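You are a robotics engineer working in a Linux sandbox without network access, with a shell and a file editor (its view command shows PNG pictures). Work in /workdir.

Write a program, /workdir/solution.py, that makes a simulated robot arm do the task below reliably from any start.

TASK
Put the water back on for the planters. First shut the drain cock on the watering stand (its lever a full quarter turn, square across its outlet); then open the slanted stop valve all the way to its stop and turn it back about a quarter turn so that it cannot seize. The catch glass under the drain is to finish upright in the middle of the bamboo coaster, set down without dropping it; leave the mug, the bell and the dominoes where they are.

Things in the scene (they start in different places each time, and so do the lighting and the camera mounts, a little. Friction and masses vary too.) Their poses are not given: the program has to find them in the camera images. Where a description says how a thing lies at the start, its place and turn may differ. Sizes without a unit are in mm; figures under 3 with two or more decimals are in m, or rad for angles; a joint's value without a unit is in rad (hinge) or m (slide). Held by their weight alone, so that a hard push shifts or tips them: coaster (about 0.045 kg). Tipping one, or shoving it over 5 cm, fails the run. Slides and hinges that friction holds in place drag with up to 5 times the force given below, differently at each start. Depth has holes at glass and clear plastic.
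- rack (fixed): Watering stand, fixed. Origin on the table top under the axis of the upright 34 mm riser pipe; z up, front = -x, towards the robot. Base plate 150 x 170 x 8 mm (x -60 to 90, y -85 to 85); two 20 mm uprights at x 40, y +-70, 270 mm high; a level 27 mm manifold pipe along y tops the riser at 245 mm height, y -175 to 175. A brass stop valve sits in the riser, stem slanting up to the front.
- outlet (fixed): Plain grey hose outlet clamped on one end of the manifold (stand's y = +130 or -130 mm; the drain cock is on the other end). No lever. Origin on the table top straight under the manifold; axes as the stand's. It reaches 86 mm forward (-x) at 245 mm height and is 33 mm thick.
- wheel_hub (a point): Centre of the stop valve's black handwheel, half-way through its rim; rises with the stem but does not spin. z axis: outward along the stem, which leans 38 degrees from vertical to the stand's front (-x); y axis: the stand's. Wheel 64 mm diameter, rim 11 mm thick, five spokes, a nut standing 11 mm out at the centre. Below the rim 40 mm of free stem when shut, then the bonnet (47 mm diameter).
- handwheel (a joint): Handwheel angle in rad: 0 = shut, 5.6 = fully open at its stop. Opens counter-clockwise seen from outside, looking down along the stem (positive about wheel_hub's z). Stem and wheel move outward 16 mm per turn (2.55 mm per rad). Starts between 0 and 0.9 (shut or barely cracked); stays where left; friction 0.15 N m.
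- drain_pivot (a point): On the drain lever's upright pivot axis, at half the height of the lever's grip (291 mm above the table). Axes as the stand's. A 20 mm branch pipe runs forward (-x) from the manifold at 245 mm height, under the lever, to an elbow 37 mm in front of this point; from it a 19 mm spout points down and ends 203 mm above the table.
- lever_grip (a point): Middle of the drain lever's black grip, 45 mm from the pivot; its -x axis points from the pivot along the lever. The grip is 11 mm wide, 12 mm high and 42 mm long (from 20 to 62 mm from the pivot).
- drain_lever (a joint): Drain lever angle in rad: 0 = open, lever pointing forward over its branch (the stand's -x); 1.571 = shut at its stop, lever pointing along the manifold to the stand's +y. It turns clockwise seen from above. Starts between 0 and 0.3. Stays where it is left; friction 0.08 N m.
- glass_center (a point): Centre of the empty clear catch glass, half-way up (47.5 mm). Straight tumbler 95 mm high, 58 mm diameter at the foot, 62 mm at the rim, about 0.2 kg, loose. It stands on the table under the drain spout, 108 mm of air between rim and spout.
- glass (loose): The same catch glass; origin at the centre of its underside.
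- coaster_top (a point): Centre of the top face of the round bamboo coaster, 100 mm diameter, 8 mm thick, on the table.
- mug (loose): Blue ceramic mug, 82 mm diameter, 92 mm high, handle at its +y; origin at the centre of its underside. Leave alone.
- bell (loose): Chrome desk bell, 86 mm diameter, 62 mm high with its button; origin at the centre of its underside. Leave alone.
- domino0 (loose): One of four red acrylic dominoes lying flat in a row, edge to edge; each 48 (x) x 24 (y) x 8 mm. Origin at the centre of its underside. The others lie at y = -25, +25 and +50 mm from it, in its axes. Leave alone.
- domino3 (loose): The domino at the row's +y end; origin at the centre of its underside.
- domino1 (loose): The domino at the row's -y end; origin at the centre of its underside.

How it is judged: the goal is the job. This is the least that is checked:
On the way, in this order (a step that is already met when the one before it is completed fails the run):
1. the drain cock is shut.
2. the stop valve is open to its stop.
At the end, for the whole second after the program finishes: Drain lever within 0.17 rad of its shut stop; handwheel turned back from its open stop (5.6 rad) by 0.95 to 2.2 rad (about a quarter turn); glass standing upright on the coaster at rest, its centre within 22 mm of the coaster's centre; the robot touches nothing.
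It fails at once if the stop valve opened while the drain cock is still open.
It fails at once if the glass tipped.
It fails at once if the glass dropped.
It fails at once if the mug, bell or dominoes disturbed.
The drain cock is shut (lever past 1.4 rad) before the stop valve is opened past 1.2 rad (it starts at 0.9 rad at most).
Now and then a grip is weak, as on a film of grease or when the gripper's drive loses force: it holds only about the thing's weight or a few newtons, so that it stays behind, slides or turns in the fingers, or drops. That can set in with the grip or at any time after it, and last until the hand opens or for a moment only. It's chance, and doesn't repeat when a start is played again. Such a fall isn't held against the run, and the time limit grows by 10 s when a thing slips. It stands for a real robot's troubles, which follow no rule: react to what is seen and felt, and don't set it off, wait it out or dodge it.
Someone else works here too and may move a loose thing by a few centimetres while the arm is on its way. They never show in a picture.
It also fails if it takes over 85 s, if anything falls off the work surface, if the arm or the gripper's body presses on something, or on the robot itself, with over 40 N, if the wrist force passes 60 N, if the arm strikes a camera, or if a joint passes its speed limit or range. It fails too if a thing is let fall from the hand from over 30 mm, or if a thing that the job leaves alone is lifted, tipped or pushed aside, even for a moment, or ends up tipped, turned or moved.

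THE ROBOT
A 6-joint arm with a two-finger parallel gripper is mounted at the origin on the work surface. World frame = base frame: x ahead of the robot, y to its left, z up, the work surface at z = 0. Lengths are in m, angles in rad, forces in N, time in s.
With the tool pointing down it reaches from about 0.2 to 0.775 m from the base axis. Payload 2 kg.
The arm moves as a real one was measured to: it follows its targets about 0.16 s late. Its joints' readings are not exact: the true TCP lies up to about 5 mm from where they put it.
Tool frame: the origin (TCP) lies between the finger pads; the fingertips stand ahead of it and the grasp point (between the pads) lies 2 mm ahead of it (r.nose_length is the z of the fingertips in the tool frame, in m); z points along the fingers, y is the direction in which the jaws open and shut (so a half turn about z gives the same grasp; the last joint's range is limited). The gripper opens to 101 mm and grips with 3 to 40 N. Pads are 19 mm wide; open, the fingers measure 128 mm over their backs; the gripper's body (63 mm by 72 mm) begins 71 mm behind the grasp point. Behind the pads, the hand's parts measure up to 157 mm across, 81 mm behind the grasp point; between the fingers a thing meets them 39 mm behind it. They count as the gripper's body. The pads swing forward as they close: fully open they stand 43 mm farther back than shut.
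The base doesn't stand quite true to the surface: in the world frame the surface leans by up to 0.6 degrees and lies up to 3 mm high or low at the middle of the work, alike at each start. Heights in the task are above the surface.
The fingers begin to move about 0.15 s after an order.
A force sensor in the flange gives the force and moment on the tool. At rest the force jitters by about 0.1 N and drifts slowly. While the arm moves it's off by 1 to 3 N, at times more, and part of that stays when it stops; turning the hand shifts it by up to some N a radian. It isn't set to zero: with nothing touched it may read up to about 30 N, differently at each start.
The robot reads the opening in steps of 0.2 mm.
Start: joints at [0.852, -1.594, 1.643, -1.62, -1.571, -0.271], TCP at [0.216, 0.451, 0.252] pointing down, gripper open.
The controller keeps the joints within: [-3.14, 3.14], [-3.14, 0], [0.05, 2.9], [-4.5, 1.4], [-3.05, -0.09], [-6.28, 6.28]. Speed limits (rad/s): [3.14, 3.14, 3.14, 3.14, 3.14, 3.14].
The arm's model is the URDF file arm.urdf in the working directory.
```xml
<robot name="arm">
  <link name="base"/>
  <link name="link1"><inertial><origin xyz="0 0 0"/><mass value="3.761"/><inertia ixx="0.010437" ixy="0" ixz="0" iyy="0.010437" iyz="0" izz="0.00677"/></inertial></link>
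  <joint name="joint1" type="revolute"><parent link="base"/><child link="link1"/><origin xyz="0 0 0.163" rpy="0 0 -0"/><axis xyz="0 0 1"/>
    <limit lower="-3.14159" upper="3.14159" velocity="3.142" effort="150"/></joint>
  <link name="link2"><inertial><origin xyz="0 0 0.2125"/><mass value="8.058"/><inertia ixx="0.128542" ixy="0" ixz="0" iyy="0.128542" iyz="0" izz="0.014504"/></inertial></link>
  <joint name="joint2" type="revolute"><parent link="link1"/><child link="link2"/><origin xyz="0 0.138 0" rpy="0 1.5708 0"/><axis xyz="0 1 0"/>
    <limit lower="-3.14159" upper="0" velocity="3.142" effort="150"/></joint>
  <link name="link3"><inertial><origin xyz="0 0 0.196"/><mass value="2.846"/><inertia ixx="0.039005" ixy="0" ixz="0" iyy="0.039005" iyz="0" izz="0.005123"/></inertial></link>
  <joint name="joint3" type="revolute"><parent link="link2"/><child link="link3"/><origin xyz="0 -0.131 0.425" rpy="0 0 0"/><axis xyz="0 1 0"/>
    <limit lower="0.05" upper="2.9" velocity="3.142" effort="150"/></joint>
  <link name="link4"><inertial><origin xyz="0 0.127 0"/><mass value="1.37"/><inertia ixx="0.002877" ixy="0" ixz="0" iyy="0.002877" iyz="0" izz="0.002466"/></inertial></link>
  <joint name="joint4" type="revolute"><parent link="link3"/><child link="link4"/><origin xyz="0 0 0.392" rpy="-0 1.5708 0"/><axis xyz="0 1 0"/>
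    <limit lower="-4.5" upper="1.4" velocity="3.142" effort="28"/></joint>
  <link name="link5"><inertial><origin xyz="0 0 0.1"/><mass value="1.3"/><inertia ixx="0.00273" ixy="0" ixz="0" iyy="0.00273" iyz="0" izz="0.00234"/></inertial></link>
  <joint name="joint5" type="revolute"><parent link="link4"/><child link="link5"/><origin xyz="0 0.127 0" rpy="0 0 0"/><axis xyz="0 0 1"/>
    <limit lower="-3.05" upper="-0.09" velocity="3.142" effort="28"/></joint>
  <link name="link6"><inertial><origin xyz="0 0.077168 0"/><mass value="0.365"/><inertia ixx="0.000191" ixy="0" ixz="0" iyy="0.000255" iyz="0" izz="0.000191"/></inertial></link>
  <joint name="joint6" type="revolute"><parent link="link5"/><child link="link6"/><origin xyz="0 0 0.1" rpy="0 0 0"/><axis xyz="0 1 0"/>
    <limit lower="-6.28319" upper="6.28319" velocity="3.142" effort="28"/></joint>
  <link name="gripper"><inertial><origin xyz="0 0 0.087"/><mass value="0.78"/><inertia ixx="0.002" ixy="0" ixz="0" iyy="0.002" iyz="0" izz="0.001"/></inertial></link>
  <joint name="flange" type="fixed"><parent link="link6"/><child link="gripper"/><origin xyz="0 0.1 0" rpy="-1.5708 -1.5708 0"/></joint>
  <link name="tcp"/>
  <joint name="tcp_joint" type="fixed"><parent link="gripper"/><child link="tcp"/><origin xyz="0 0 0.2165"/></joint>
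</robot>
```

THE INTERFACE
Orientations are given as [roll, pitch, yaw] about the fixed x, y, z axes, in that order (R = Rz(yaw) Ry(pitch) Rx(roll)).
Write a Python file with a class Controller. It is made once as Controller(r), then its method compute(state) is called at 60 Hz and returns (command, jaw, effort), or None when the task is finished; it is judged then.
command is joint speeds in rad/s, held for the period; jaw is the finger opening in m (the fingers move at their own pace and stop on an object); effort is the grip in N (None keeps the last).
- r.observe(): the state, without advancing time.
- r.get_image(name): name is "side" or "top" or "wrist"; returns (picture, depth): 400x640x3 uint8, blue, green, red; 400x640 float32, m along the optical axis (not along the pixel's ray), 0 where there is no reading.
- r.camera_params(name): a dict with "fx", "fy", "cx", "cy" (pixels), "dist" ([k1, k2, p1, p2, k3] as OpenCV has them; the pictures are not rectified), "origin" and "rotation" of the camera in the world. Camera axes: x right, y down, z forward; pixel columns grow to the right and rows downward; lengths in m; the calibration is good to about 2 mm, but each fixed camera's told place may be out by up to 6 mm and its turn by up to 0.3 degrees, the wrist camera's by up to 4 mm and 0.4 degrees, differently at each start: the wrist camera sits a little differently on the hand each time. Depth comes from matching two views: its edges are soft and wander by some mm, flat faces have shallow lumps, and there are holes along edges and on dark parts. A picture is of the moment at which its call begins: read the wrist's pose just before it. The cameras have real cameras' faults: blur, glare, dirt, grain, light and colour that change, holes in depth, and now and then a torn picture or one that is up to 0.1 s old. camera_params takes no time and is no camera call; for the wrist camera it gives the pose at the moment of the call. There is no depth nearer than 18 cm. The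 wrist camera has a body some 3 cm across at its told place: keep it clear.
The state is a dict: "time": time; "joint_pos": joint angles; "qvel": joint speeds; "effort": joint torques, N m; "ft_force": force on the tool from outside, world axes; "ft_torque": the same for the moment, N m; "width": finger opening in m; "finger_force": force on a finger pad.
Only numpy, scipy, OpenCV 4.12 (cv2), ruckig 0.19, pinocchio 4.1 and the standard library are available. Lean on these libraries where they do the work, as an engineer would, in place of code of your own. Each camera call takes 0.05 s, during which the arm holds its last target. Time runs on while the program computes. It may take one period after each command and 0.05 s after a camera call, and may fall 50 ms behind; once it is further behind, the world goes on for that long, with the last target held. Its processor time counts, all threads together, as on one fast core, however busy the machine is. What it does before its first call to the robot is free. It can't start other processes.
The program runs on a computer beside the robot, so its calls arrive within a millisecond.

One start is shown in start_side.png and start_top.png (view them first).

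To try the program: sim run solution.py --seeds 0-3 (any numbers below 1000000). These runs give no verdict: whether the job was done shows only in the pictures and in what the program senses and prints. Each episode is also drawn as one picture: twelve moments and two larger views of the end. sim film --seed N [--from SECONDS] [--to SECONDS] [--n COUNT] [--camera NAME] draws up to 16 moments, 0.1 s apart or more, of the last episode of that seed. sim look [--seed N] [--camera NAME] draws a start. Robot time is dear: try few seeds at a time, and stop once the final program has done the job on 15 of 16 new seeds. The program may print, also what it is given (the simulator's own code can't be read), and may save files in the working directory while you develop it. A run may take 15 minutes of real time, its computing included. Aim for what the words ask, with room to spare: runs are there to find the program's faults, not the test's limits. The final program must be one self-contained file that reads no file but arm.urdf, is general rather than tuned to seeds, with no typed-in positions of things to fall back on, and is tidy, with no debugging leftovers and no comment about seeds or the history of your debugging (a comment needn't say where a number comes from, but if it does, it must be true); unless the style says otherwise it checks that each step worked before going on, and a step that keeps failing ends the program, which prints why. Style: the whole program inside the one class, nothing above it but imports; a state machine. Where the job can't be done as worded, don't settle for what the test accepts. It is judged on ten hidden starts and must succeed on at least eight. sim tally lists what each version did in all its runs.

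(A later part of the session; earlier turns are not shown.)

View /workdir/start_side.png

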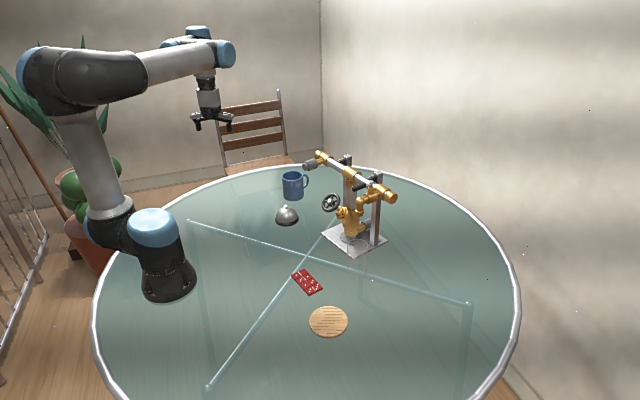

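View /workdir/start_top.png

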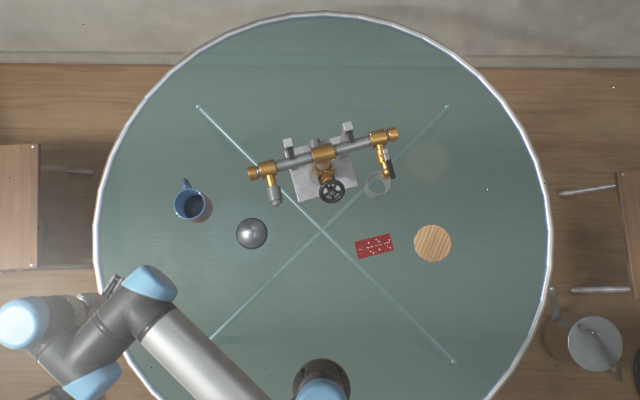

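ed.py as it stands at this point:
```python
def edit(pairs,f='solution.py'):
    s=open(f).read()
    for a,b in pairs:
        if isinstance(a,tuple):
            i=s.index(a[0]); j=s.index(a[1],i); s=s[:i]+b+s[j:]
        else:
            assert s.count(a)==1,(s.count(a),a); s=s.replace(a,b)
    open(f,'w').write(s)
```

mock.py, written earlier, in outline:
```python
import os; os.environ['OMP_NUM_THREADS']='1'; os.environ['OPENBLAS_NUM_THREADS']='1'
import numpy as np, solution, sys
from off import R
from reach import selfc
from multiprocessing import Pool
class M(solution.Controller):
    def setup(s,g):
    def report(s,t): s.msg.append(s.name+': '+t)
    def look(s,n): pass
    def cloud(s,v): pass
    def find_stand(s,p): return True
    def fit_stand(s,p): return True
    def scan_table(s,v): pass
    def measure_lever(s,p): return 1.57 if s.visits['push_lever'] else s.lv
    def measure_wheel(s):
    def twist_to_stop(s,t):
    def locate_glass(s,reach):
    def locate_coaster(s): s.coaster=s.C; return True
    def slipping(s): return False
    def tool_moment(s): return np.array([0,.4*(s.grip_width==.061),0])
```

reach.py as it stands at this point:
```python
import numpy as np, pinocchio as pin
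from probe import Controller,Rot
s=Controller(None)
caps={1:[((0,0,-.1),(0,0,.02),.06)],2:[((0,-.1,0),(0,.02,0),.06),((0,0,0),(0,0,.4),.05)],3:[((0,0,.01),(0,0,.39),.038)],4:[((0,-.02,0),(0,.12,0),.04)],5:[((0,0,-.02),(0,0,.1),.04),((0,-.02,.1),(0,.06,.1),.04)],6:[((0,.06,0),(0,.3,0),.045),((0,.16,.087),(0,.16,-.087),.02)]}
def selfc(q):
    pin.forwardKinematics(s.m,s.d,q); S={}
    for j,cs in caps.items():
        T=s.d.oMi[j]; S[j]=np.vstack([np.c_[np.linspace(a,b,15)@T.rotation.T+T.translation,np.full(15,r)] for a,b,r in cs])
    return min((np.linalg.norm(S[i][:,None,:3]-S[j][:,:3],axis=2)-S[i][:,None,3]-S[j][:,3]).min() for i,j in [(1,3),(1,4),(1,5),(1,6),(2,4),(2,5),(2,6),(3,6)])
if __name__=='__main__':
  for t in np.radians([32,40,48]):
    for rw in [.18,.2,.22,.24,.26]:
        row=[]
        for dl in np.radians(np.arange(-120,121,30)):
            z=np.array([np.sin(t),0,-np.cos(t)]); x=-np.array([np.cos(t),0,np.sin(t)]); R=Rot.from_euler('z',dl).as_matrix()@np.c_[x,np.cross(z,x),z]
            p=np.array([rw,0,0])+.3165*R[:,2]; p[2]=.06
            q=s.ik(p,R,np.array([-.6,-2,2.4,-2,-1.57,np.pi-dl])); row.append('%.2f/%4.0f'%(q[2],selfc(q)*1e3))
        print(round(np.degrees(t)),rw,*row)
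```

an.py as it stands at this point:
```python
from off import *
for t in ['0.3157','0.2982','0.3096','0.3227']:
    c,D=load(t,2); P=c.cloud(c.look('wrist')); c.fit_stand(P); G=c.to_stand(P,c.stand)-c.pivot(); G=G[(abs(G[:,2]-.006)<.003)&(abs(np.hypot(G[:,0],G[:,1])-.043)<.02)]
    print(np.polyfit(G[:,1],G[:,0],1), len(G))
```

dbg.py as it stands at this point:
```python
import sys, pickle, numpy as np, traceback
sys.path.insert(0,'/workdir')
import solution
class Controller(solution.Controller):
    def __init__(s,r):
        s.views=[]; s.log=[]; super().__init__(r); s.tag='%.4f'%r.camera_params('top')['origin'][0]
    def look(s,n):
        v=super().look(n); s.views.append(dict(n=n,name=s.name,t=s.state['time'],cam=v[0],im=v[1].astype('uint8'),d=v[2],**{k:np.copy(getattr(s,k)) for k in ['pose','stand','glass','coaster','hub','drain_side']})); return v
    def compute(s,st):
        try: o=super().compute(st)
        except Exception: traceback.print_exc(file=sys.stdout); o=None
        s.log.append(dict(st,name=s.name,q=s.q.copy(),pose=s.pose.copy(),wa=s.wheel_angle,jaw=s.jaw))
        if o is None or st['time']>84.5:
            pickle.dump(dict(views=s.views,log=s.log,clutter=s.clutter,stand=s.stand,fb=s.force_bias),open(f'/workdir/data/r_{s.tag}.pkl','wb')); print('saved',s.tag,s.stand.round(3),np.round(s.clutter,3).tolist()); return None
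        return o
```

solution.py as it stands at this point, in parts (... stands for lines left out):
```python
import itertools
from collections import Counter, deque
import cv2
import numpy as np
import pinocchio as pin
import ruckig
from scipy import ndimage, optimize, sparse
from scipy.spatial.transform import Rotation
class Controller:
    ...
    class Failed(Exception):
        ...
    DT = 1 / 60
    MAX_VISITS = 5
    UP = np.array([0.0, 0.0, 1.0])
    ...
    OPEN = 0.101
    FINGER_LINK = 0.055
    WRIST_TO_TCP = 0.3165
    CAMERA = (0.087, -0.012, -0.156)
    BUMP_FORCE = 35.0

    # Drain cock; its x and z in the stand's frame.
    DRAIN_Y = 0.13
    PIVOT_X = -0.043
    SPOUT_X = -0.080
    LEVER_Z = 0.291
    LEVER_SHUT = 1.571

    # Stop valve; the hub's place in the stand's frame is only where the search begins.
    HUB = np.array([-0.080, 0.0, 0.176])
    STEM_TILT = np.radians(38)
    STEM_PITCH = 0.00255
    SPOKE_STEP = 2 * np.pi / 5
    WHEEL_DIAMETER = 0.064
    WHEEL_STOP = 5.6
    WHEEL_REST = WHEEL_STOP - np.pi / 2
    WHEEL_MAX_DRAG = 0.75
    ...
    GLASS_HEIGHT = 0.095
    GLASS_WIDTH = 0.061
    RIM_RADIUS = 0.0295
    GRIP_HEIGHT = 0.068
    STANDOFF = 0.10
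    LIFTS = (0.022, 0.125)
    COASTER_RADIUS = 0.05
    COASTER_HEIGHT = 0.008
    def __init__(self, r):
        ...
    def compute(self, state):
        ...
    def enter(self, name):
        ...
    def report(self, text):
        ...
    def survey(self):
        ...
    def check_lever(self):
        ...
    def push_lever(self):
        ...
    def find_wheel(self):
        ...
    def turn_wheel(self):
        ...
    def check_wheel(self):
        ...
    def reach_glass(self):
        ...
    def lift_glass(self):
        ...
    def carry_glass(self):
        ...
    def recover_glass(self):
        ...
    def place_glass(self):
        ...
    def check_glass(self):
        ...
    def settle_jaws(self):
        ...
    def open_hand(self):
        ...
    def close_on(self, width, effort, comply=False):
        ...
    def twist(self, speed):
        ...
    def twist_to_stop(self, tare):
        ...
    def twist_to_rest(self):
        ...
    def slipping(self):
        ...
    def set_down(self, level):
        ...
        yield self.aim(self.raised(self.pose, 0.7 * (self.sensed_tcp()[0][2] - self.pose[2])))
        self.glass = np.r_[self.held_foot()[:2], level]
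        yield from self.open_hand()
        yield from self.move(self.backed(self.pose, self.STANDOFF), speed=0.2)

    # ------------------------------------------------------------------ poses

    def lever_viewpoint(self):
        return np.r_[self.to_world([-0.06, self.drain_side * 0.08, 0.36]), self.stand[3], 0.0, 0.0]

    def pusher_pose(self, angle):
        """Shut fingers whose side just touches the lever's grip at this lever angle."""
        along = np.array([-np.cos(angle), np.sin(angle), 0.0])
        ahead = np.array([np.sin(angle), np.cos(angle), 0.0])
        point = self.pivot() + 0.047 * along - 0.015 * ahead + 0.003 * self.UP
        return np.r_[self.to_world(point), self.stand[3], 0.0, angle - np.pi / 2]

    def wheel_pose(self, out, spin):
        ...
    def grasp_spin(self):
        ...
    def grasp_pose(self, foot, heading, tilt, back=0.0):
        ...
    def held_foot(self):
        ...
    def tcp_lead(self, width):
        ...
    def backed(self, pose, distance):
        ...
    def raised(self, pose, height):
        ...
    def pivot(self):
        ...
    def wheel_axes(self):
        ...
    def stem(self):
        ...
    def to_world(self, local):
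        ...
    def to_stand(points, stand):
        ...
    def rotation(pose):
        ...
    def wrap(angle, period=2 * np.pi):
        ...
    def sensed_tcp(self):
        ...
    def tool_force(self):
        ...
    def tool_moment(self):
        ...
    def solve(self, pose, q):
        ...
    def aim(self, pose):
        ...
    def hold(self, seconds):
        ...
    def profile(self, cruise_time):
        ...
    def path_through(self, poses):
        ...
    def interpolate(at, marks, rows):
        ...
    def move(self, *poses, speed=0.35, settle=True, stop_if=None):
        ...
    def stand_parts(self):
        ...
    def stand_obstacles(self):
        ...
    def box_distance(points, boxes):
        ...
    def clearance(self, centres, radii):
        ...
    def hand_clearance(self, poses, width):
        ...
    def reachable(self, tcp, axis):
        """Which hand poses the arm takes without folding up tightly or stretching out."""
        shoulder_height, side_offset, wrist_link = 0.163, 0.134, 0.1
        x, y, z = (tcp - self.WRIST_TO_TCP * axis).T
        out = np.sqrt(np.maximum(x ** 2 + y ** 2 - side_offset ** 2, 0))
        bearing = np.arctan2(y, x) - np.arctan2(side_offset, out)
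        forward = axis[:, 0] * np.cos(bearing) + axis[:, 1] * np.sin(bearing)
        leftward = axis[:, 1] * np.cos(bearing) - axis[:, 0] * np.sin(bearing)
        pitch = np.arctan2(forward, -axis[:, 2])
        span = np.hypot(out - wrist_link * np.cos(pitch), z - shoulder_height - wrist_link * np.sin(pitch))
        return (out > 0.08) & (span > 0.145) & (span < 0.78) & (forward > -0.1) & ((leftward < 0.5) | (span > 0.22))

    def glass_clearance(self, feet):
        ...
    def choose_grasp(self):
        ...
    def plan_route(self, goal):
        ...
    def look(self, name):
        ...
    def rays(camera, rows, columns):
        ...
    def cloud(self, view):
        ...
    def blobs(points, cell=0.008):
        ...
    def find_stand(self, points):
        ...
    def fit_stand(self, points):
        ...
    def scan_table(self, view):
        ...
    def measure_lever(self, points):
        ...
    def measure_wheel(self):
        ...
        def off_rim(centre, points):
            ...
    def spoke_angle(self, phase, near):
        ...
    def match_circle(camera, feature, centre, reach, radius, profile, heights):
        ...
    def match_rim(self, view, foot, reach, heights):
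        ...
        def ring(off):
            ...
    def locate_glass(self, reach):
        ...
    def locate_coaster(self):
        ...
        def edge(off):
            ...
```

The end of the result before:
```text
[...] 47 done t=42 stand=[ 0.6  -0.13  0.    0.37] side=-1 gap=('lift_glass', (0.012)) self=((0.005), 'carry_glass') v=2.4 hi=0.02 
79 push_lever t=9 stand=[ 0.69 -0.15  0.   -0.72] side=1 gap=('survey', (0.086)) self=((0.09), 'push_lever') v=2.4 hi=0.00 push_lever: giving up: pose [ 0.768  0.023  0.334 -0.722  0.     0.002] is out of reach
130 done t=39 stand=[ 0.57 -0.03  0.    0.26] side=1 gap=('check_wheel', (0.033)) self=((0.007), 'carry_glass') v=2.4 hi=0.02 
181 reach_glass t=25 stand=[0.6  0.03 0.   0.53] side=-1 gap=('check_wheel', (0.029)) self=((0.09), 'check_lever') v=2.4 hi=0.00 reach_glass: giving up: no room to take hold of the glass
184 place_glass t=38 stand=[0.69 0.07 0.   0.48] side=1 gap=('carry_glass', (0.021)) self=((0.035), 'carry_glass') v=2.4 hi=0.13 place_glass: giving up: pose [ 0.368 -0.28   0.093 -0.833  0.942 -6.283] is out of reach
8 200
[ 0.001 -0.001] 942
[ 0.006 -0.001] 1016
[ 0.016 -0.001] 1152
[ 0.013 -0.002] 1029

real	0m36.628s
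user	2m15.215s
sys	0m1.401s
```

```bash
cd /workdir; python3 - <<'E'
from ed import edit
edit([
("PIVOT_X = -0.043","PIVOT_X = -0.044"),("SPOUT_X = -0.080","SPOUT_X = -0.081"),
("    def lever_viewpoint(self):\n        return np.r_[self.to_world([-0.06, self.drain_side * 0.08, 0.36]), self.stand[3], 0.0, 0.0]",
'''    def lever_tilt(self):
        """The hand works upright at the lever unless it has to lean to reach that far."""
        return np.clip(2.5 * (np.linalg.norm(self.to_world(self.pivot())[:2]) - 0.70), 0.0, 0.3)

    def lever_viewpoint(self):
        point = self.to_world([-0.06, self.drain_side * 0.08, 0.36])
        return np.r_[point, self.stand[3], self.lever_tilt(), 0.0]'''),
("self.stand[3], 0.0, angle - np.pi / 2]","self.stand[3], self.lever_tilt(), angle - np.pi / 2]"),
])
E
cat > an.py <<'E'
from mock import *
import reach
c=M(R()); g=np.random.default_rng(0); out=[]
for i in range(5000):
    p=np.array([g.uniform(.2,.55),0,g.uniform(.05,.2),g.uniform(-2,2),g.uniform(.5,.95),0]); Rm=c.rotation(p)
    if not c.reachable(p[None,:3],Rm[None,:,2])[0]: continue
    w=p[:3]-.3165*Rm[:,2]; b=np.arctan2(w[1],w[0])-np.arcsin(.134/np.hypot(*w[:2]))
    q=reach.s.ik(p[:3],Rm,np.array([b,-2,2.3,-2.2,-1.57,np.pi+b-p[3]])); out.append([selfc(q),*q[1:5],np.hypot(*w[:2]),Rm[1,2]*np.cos(b)-Rm[0,2]*np.sin(b),p[4]])
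out=np.array(out); out=out[out[:,0].argsort()]; print(len(out),(out[:,0]<.012).sum()); print(out[:60:3])
for seed in (8,181,184):
    c=M(R()); c.setup(np.random.default_rng(seed)); print(c.drain_side,c.to_stand(c.G,c.stand),c.to_stand(c.C,c.stand),c.C,[c.to_stand(np.r_[t[:2],0],c.stand) for t in c.clutter])
E
python3 an.py
```

```text
1885 2
[[-0.004 -2.824  2.701 -1.389 -1.058  0.159  0.491  0.516]
 [ 0.026 -2.276  2.79  -2.598 -2.308  0.203 -0.672  0.869]
 [ 0.027 -2.684  2.595 -1.438 -1.068  0.173  0.482  0.505]
 [ 0.028 -2.521  2.785 -2.525 -1.482  0.173  0.089  0.696]
 [ 0.029 -2.787  2.548 -1.462 -1.053  0.157  0.495  0.532]
 [ 0.03  -2.725  2.676 -2.021 -1.718  0.162 -0.146  0.519]
 [ 0.031 -1.991  2.776 -3.013 -1.681  0.227 -0.11   0.666]
 [ 0.032 -1.54   2.778 -3.414 -2.337  0.261 -0.693  0.937]
 [ 0.033 -1.781  2.775 -3.229 -1.265  0.244  0.301  0.722]
 [ 0.033 -1.666  2.777 -3.565 -1.802  0.238 -0.229  0.904]
 [ 0.034 -2.765  2.755 -2.097 -2.049  0.158 -0.46   0.702]
 [ 0.034 -2.578  2.772 -2.202 -1.957  0.177 -0.377  0.575]
 [ 0.035 -1.948  2.764 -2.77  -2.178  0.245 -0.57   0.704]
 [ 0.035 -2.243  2.762 -2.792 -1.461  0.203  0.11   0.709]
 [ 0.037 -2.364  2.767 -2.193 -1.081  0.205  0.471  0.533]
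 [ 0.037 -1.803  2.758 -3.032 -1.143  0.254  0.414  0.65 ]
 [ 0.038 -2.621  2.759 -2.408 -1.482  0.165  0.088  0.704]
 [ 0.039 -2.777  2.691 -1.929 -2.193  0.158 -0.583  0.747]
 [ 0.039 -2.155  2.755 -3.082 -1.339  0.201  0.23   0.932]
 [ 0.039 -2.716  2.48  -1.233 -0.88   0.163  0.638  0.698]]
-1 [-0.082 -0.131  0.   ] [-0.349 -0.158  0.008] [ 0.381 -0.239  0.008] [array([-0.242, -0.07 ,  0.   ]), array([0.011, 0.258, 0.   ]), array([-0.296, -0.377,  0.   ])]
-1 [-0.046 -0.131  0.   ] [-0.05   0.239  0.008] [0.436 0.214 0.008] [array([-0.24 , -0.162,  0.   ]), array([0.109, 0.305, 0.   ]), array([-0.367, -0.235,  0.   ])]
1 [-0.053  0.13   0.   ] [-0.433 -0.201  0.008] [ 0.393 -0.308  0.008] [array([-0.252, -0.064,  0.   ]), array([-0.202,  0.233,  0.   ]), array([0.002, 0.29 , 0.   ])]
```

```bash
cd /workdir; sed -i 's/leftward < 0.5/leftward < 0.4/' solution.py; python3 mock.py 200; sim run dbg.py --seeds 3-8
```

```text
8 done t=35 stand=[0.57 0.09 0.   0.62] side=-1 gap=('place_glass', (0.002)) self=((0.044), 'place_glass') v=2.4 hi=0.02 
32 done t=40 stand=[ 0.59 -0.06  0.    0.13] side=-1 gap=('carry_glass', (0.022)) self=((0.047), 'carry_glass') v=2.4 hi=0.13 
130 done t=39 stand=[ 0.57 -0.03  0.    0.26] side=1 gap=('lift_glass', (0.031)) self=((0.011), 'carry_glass') v=2.4 hi=0.02 
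181 reach_glass t=25 stand=[0.6  0.03 0.   0.53] side=-1 gap=('check_wheel', (0.029)) self=((0.09), 'check_lever') v=2.4 hi=0.00 reach_glass: giving up: no room to take hold of the glass
184 place_glass t=38 stand=[0.69 0.07 0.   0.48] side=1 gap=('carry_glass', (0.021)) self=((0.035), 'carry_glass') v=2.4 hi=0.13 place_glass: giving up: pose [ 0.368 -0.28   0.093 -0.833  0.942 -6.283] is out of reach
5 200
seed 3: ran (41.05 s, 0.22 s of it while the program computed)
  peaks (forces smoothed over 0.04 s; joint_speed as a share of its limit): {'wrist_N': 26.58, 'joint_speed': 0.76}; upsets: ['coaster was moved 25 mm at 27.1 s']
  printed:
      2.5 s check_lever: lever at 0.19 rad
      8.1 s push_lever: drag 5.4 N, ended with 13.9 N at 1.62 rad
     10.0 s check_lever: lever at 1.56 rad
     14.8 s find_wheel: wheel at 0.60 rad
     16.9 s turn_wheel: gripped 62.6 mm with 41 N
     21.1 s turn_wheel: stop felt at 5.62 rad with 0.79 N m (drag 0.21 N m)
     24.6 s check_wheel: wheel at 4.04 rad (4.05 by the stem's rise)
     26.4 s check_wheel: grasp tilted 38 deg with 23 mm to spare
     27.9 s reach_glass: rim matches 0.23 at [0.436 0.163 0.001]
     27.9 s reach_glass: grasp tilted 43 deg with 29 mm to spare
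     28.9 s reach_glass: rim matches 0.20 at [0.436 0.163 0.001]
     30.1 s reach_glass: rim matches 0.20 at [0.431 0.163 0.003]
     32.1 s lift_glass: gripped 59.8 mm with 42 N
     33.1 s lift_glass: carrying 2.6 N
     33.1 s carry_glass: route of 8 steps with 20 mm to spare
     35.3 s carry_glass: coaster matches 0.70 at [0.486 0.339 0.011]
     35.3 s carry_glass: coaster 12 mm from the glass
     37.7 s place_glass: set down with 5.2 N
     39.4 s check_glass: coaster matches 0.77 at [0.484 0.339 0.011]
     39.4 s check_glass: rim matches 0.19 at [0.488 0.34  0.013]
     39.4 s check_glass: glass stands 5 mm from the coaster's centre
    saved 0.3227 [0.529 0.042 0.003 0.117] [[0.379, -0.226, 0.043, 0.062], [0.508, -0.375, 0.059, 0.095], [0.6, 0.056, 0.056, 0.069], [0.368, 0.229, 0.051, 0.008]]
seed 4: ran (44.73 s, 0.25 s of it while the program computed)
  peaks (forces smoothed over 0.04 s; joint_speed as a share of its limit): {'wrist_N': 19.53, 'joint_speed': 0.76}
  printed:
      2.7 s check_lever: lever at 0.04 rad
      8.6 s push_lever: drag 9.2 N, ended with 17.3 N at 1.62 rad
     10.4 s check_lever: lever at 1.57 rad
     15.0 s find_wheel: wheel at 0.69 rad
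     17.1 s turn_wheel: gripped 62.9 mm with 41 N
     21.2 s turn_wheel: stop felt at 5.62 rad with 0.77 N m (drag 0.29 N m)
     24.7 s check_wheel: wheel at 4.05 rad (4.03 by the stem's rise)
     26.6 s check_wheel: grasp tilted 38 deg with 23 mm to spare
     27.9 s reach_glass: rim matches 0.21 at [ 0.558 -0.018 -0.004]
     27.9 s reach_glass: grasp tilted 43 deg with 27 mm to spare
     29.0 s reach_glass: rim matches 0.20 at [ 0.559 -0.018 -0.004]
     30.1 s reach_glass: rim matches 0.21 at [ 0.555 -0.018 -0.002]
     32.1 s lift_glass: gripped 59.3 mm with 40 N
     33.1 s lift_glass: carrying 2.3 N
     33.1 s carry_glass: route of 30 steps with 30 mm to spare
     39.3 s carry_glass: coaster matches 0.64 at [0.458 0.382 0.006]
     39.3 s carry_glass: coaster 6 mm from the glass
     41.4 s place_glass: set down with 5.4 N
     43.1 s check_glass: coaster matches 0.52 at [0.458 0.383 0.006]
     43.1 s check_glass: rim matches 0.17 at [0.462 0.379 0.008]
     43.1 s check_glass: glass stands 7 mm from the coaster's centre
    saved 0.2993 [ 0.607  0.125 -0.002  0.196] [[0.414, 0.166, 0.043, 0.064], [0.463, -0.343, 0.058, 0.093], [0.394, -0.143, 0.051, 0.008], [0.395, 0.188, 0.023, 0.079]]
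seed 5: ran (85.07 s, 0.48 s of it while the program computed)
  peaks (forces smoothed over 0.04 s; joint_speed as a share of its limit): {'wrist_N': 27.82, 'joint_speed': 0.76}
  printed:
      2.7 s check_lever: lever at 0.06 rad
      8.9 s push_lever: drag 5.5 N, ended with 13.7 N at 1.69 rad
     10.8 s check_lever: lever at 1.58 rad
     15.5 s find_wheel: wheel at 0.72 rad
     17.6 s turn_wheel: gripped 62.9 mm with 41 N
     19.5 s turn_wheel: the fingers slip on the wheel
     21.1 s check_wheel: wheel at 3.23 rad (3.26 by the stem's rise)
     23.1 s turn_wheel: gripped 62.9 mm with 41 N
     24.3 s turn_wheel: the fingers slip on the wheel
     26.0 s check_wheel: wheel at 4.68 rad (4.73 by the stem's rise)
     28.0 s turn_wheel: gripped 62.9 mm with 41 N
     29.5 s turn_wheel: stop felt at 5.61 rad with 0.72 N m (drag 0.29 N m)
     32.9 s check_wheel: wheel at 4.03 rad (4.09 by the stem's rise)
     34.8 s check_wheel: grasp tilted 38 deg with 23 mm to spare
     36.1 s reach_glass: rim matches 0.21 at [ 0.521  0.065 -0.003]
     36.1 s reach_glass: grasp tilted 38 deg with 23 mm to spare
     36.8 s reach_glass: rim matches 0.21 at [ 0.521  0.065 -0.003]
     38.0 s reach_glass: rim matches 0.21 at [ 0.521  0.065 -0.003]
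     40.0 s lift_glass: gripped 60.7 mm with 41 N
     40.9 s lift_glass: carrying 2.2 N
     40.9 s carry_glass: route of 13 steps with 30 mm to spare
     42.7 s recover_glass: letting go for a new grip
     44.9 s recover_glass: set down with 5.7 N
     46.6 s reach_glass: rim matches 0.22 at [ 0.578  0.205 -0.001]
     46.6 s reach_glass: grasp tilted 30 deg with 22 mm to spare
     47.7 s reach_glass: rim matches 0.24 at [ 0.577  0.206 -0.001]
     48.8 s reach_glass: rim matches 0.26 at [ 0.577  0.206 -0.001]
     50.8 s lift_glass: gripped 60.7 mm with 38 N
     51.7 s lift_glass: carrying 2.4 N
     51.7 s carry_glass: no free way to the coaster with this grasp
     51.7 s recover_glass: letting go for a new grip
     54.2 s recover_glass: set down with 5.4 N
     55.9 s reach_glass: rim matches 0.24 at [ 0.58   0.208 -0.001]
     55.9 s reach_glass: grasp tilted 30 deg with 27 mm to spare
     57.1 s reach_glass: rim matches 0.23 at [ 0.581  0.208 -0.001]
     58.2 s reach_glass: rim matches 0.23 at [ 0.58   0.208 -0.001]
     60.1 s lift_glass: gripped 60.5 mm with 34 N
     61.0 s lift_glass: carrying 2.3 N
     61.0 s carry_glass: no free way to the coaster with this grasp
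     61.0 s recover_glass: letting go for a new grip
     63.5 s recover_glass: set down with 5.3 N
     65.2 s reach_glass: rim matches 0.23 at [ 0.585  0.205 -0.003]
     65.2 s reach_glass: grasp tilted 30 deg with 23 mm to spare
     66.4 s reach_glass: rim matches 0.23 at [ 0.584  0.205 -0.003]
     67.5 s reach_glass: rim matches 0.22 at [ 0.584  0.207 -0.001]
     69.5 s lift_glass: gripped 59.3 mm with 37 N
     70.3 s lift_glass: carrying 2.0 N
     70.3 s carry_glass: no free way to the coaster with this grasp
     70.3 s recover_glass: letting go for a new grip
     72.9 s recover_glass: set down with 5.4 N
     74.6 s reach_glass: rim matches 0.22 at [ 0.588  0.204 -0.003]
     74.6 s reach_glass: grasp tilted 30 deg with 25 mm to spare
     75.4 s reach_glass: rim matches 0.23 at [ 0.588  0.204 -0.003]
     76.5 s reach_glass: rim matches 0.22 at [ 0.587  0.205 -0.001]
     78.4 s lift_glass: gripped 59.0 mm with 37 N
     79.3 s lift_glass: carrying 1.9 N
     79.3 s carry_glass: no free way to the coaster with this grasp
     79.3 s recover_glass: letting go for a new grip
     81.9 s recover_glass: set down with 6.5 N
     83.6 s reach_glass: giving up: still no success after 5 tries
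    saved 0.3082 [ 0.602 -0.066 -0.001  0.004] [[0.36, 0.188, 0.043, 0.065], [0.47, -0.322, 0.058, 0.094], [0.418, -0.115, 0.049, 0.008], [0.359, 0.171, 0.04, 0.075], [0.587, 0.316, 0.054, 0.047], [0.363, 0.179, 0.042, 0.073], [0.593, 0.295, 0.048, 0.053], [0.619, 0.296, 0.029, 0.053]]
seed 6: ran (40.67 s, 0.08 s of it while the program computed)
  peaks (forces smoothed over 0.04 s; joint_speed as a share of its limit): {'wrist_N': 21.24, 'joint_speed': 0.76}
  printed:
      2.5 s check_lever: lever at 0.00 rad
      8.4 s push_lever: drag 14.4 N, ended with 22.5 N at 1.62 rad
     10.3 s check_lever: lever at 1.56 rad
     14.9 s find_wheel: wheel at 0.79 rad
     17.0 s turn_wheel: gripped 62.6 mm with 41 N
     21.1 s turn_wheel: stop felt at 5.62 rad with 0.99 N m (drag 0.45 N m)
     24.6 s check_wheel: wheel at 4.05 rad (4.05 by the stem's rise)
     26.5 s check_wheel: grasp tilted 38 deg with 23 mm to spare
     27.9 s reach_glass: rim matches 0.21 at [0.514 0.17  0.005]
     27.9 s reach_glass: grasp tilted 38 deg with 21 mm to spare
     28.7 s reach_glass: rim matches 0.21 at [0.514 0.17  0.005]
     29.9 s reach_glass: rim matches 0.21 at [0.519 0.17  0.003]
     32.1 s lift_glass: gripped 58.8 mm with 45 N
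     33.0 s lift_glass: carrying 2.9 N
     33.0 s carry_glass: route of 6 steps with 25 mm to spare
     34.9 s carry_glass: coaster matches 0.69 at [0.461 0.307 0.013]
     34.9 s carry_glass: coaster 9 mm from the glass
     37.3 s place_glass: set down with 5.6 N
     39.1 s check_glass: coaster matches 0.63 at [0.46  0.308 0.013]
     39.1 s check_glass: rim matches 0.21 at [0.464 0.309 0.013]
     39.1 s check_glass: glass stands 4 mm from the coaster's centre
    saved 0.3353 [ 0.589  0.043  0.005 -0.033] [[0.443, -0.16, 0.043, 0.059], [0.506, -0.337, 0.059, 0.095], [0.659, 0.056, 0.05, 0.09], [0.399, 0.169, 0.051, 0.008]]
seed 7: ran (42.09 s, 0.14 s of it while the program computed)
  peaks (forces smoothed over 0.04 s; joint_speed as a share of its limit): {'wrist_N': 23.99, 'joint_speed': 0.76}
  printed:
      2.9 s check_lever: lever at 0.15 rad
      8.7 s push_lever: drag 6.2 N, ended with 15.0 N at 1.63 rad
     10.6 s check_lever: lever at 1.56 rad
     15.1 s find_wheel: wheel at 0.79 rad
     17.1 s turn_wheel: gripped 62.6 mm with 41 N
     21.2 s turn_wheel: stop felt at 5.61 rad with 0.88 N m (drag 0.31 N m)
     24.7 s check_wheel: wheel at 4.05 rad (4.03 by the stem's rise)
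     26.6 s check_wheel: grasp tilted 38 deg with 23 mm to spare
     27.9 s reach_glass: rim matches 0.24 at [ 0.6   -0.069 -0.001]
     27.9 s reach_glass: grasp tilted 38 deg with 23 mm to spare
     28.7 s reach_glass: rim matches 0.23 at [ 0.6   -0.069 -0.001]
     29.8 s reach_glass: rim matches 0.24 at [ 0.597 -0.069  0.001]
     31.7 s lift_glass: gripped 61.2 mm with 40 N
     32.7 s lift_glass: carrying 2.6 N
     32.7 s carry_glass: route of 14 steps with 47 mm to spare
     36.0 s carry_glass: coaster matches 0.87 at [ 0.451 -0.343  0.011]
     36.0 s carry_glass: coaster 5 mm from the glass
     38.8 s place_glass: set down with 6.1 N
     40.5 s check_glass: coaster matches 0.75 at [ 0.449 -0.344  0.011]
     40.5 s check_glass: rim matches 0.24 at [ 0.451 -0.343  0.005]
     40.5 s check_glass: glass stands 3 mm from the coaster's centre
    saved 0.2950 [0.668 0.071 0.003 0.103] [[0.398, -0.171, 0.043, 0.058], [0.505, 0.369, 0.056, 0.097], [0.388, 0.151, 0.051, 0.008], [0.401, -0.182, 0.04, 0.075]]
seed 8: ran (43.19 s, 0.23 s of it while the program computed)
  peaks (forces smoothed over 0.04 s; joint_speed as a share of its limit): {'wrist_N': 20.67, 'joint_speed': 0.76}; upsets: ['coaster was moved 16 mm at 35.6 s']
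  printed:
      2.9 s check_lever: lever at 0.26 rad
      8.3 s push_lever: drag 4.7 N, ended with 13.2 N at 1.60 rad
     10.2 s check_lever: lever at 1.56 rad
     14.8 s find_wheel: wheel at 0.64 rad
     16.8 s turn_wheel: gripped 62.6 mm with 41 N
     21.0 s turn_wheel: stop felt at 5.61 rad with 0.81 N m (drag 0.34 N m)
     24.4 s check_wheel: wheel at 4.04 rad (4.03 by the stem's rise)
     26.3 s check_wheel: grasp tilted 38 deg with 23 mm to spare
     27.6 s reach_glass: rim matches 0.26 at [ 0.556 -0.116 -0.   ]
     27.6 s reach_glass: grasp tilted 38 deg with 25 mm to spare
     28.5 s reach_glass: rim matches 0.25 at [ 0.556 -0.116 -0.   ]
     29.6 s reach_glass: rim matches 0.22 at [ 0.557 -0.116 -0.   ]
     31.6 s lift_glass: gripped 61.4 mm with 39 N
     32.5 s lift_glass: carrying 1.9 N
     32.5 s carry_glass: route of 24 steps with 37 mm to spare
     37.2 s carry_glass: coaster matches 0.55 at [0.469 0.366 0.01 ]
     37.2 s carry_glass: coaster 20 mm from the glass
     37.2 s carry_glass: route of 1 steps with 186 mm to spare
     38.2 s carry_glass: coaster matches 0.57 at [0.469 0.367 0.01 ]
     38.2 s carry_glass: coaster 1 mm from the glass
     39.8 s place_glass: set down with 6.0 N
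     41.5 s check_glass: coaster matches 0.51 at [0.469 0.367 0.01 ]
     41.5 s check_glass: rim matches 0.23 at [0.469 0.366 0.014]
     41.5 s check_glass: glass stands 1 mm from the coaster's centre
    saved 0.3302 [0.631 0.024 0.002 0.069] [[0.37, 0.094, 0.043, 0.064], [0.465, -0.322, 0.059, 0.093], [0.399, -0.149, 0.05, 0.008]]
seed 3 drawn, picture: /workdir/pics/film_17_3.png
seed 4 drawn, picture: /workdir/pics/film_17_4.png
seed 5 drawn, picture: /workdir/pics/film_17_5.png
seed 6 drawn, picture: /workdir/pics/film_17_6.png
seed 7 drawn, picture: /workdir/pics/film_17_7.png
seed 8 drawn, picture: /workdir/pics/film_17_8.png
6 run
```

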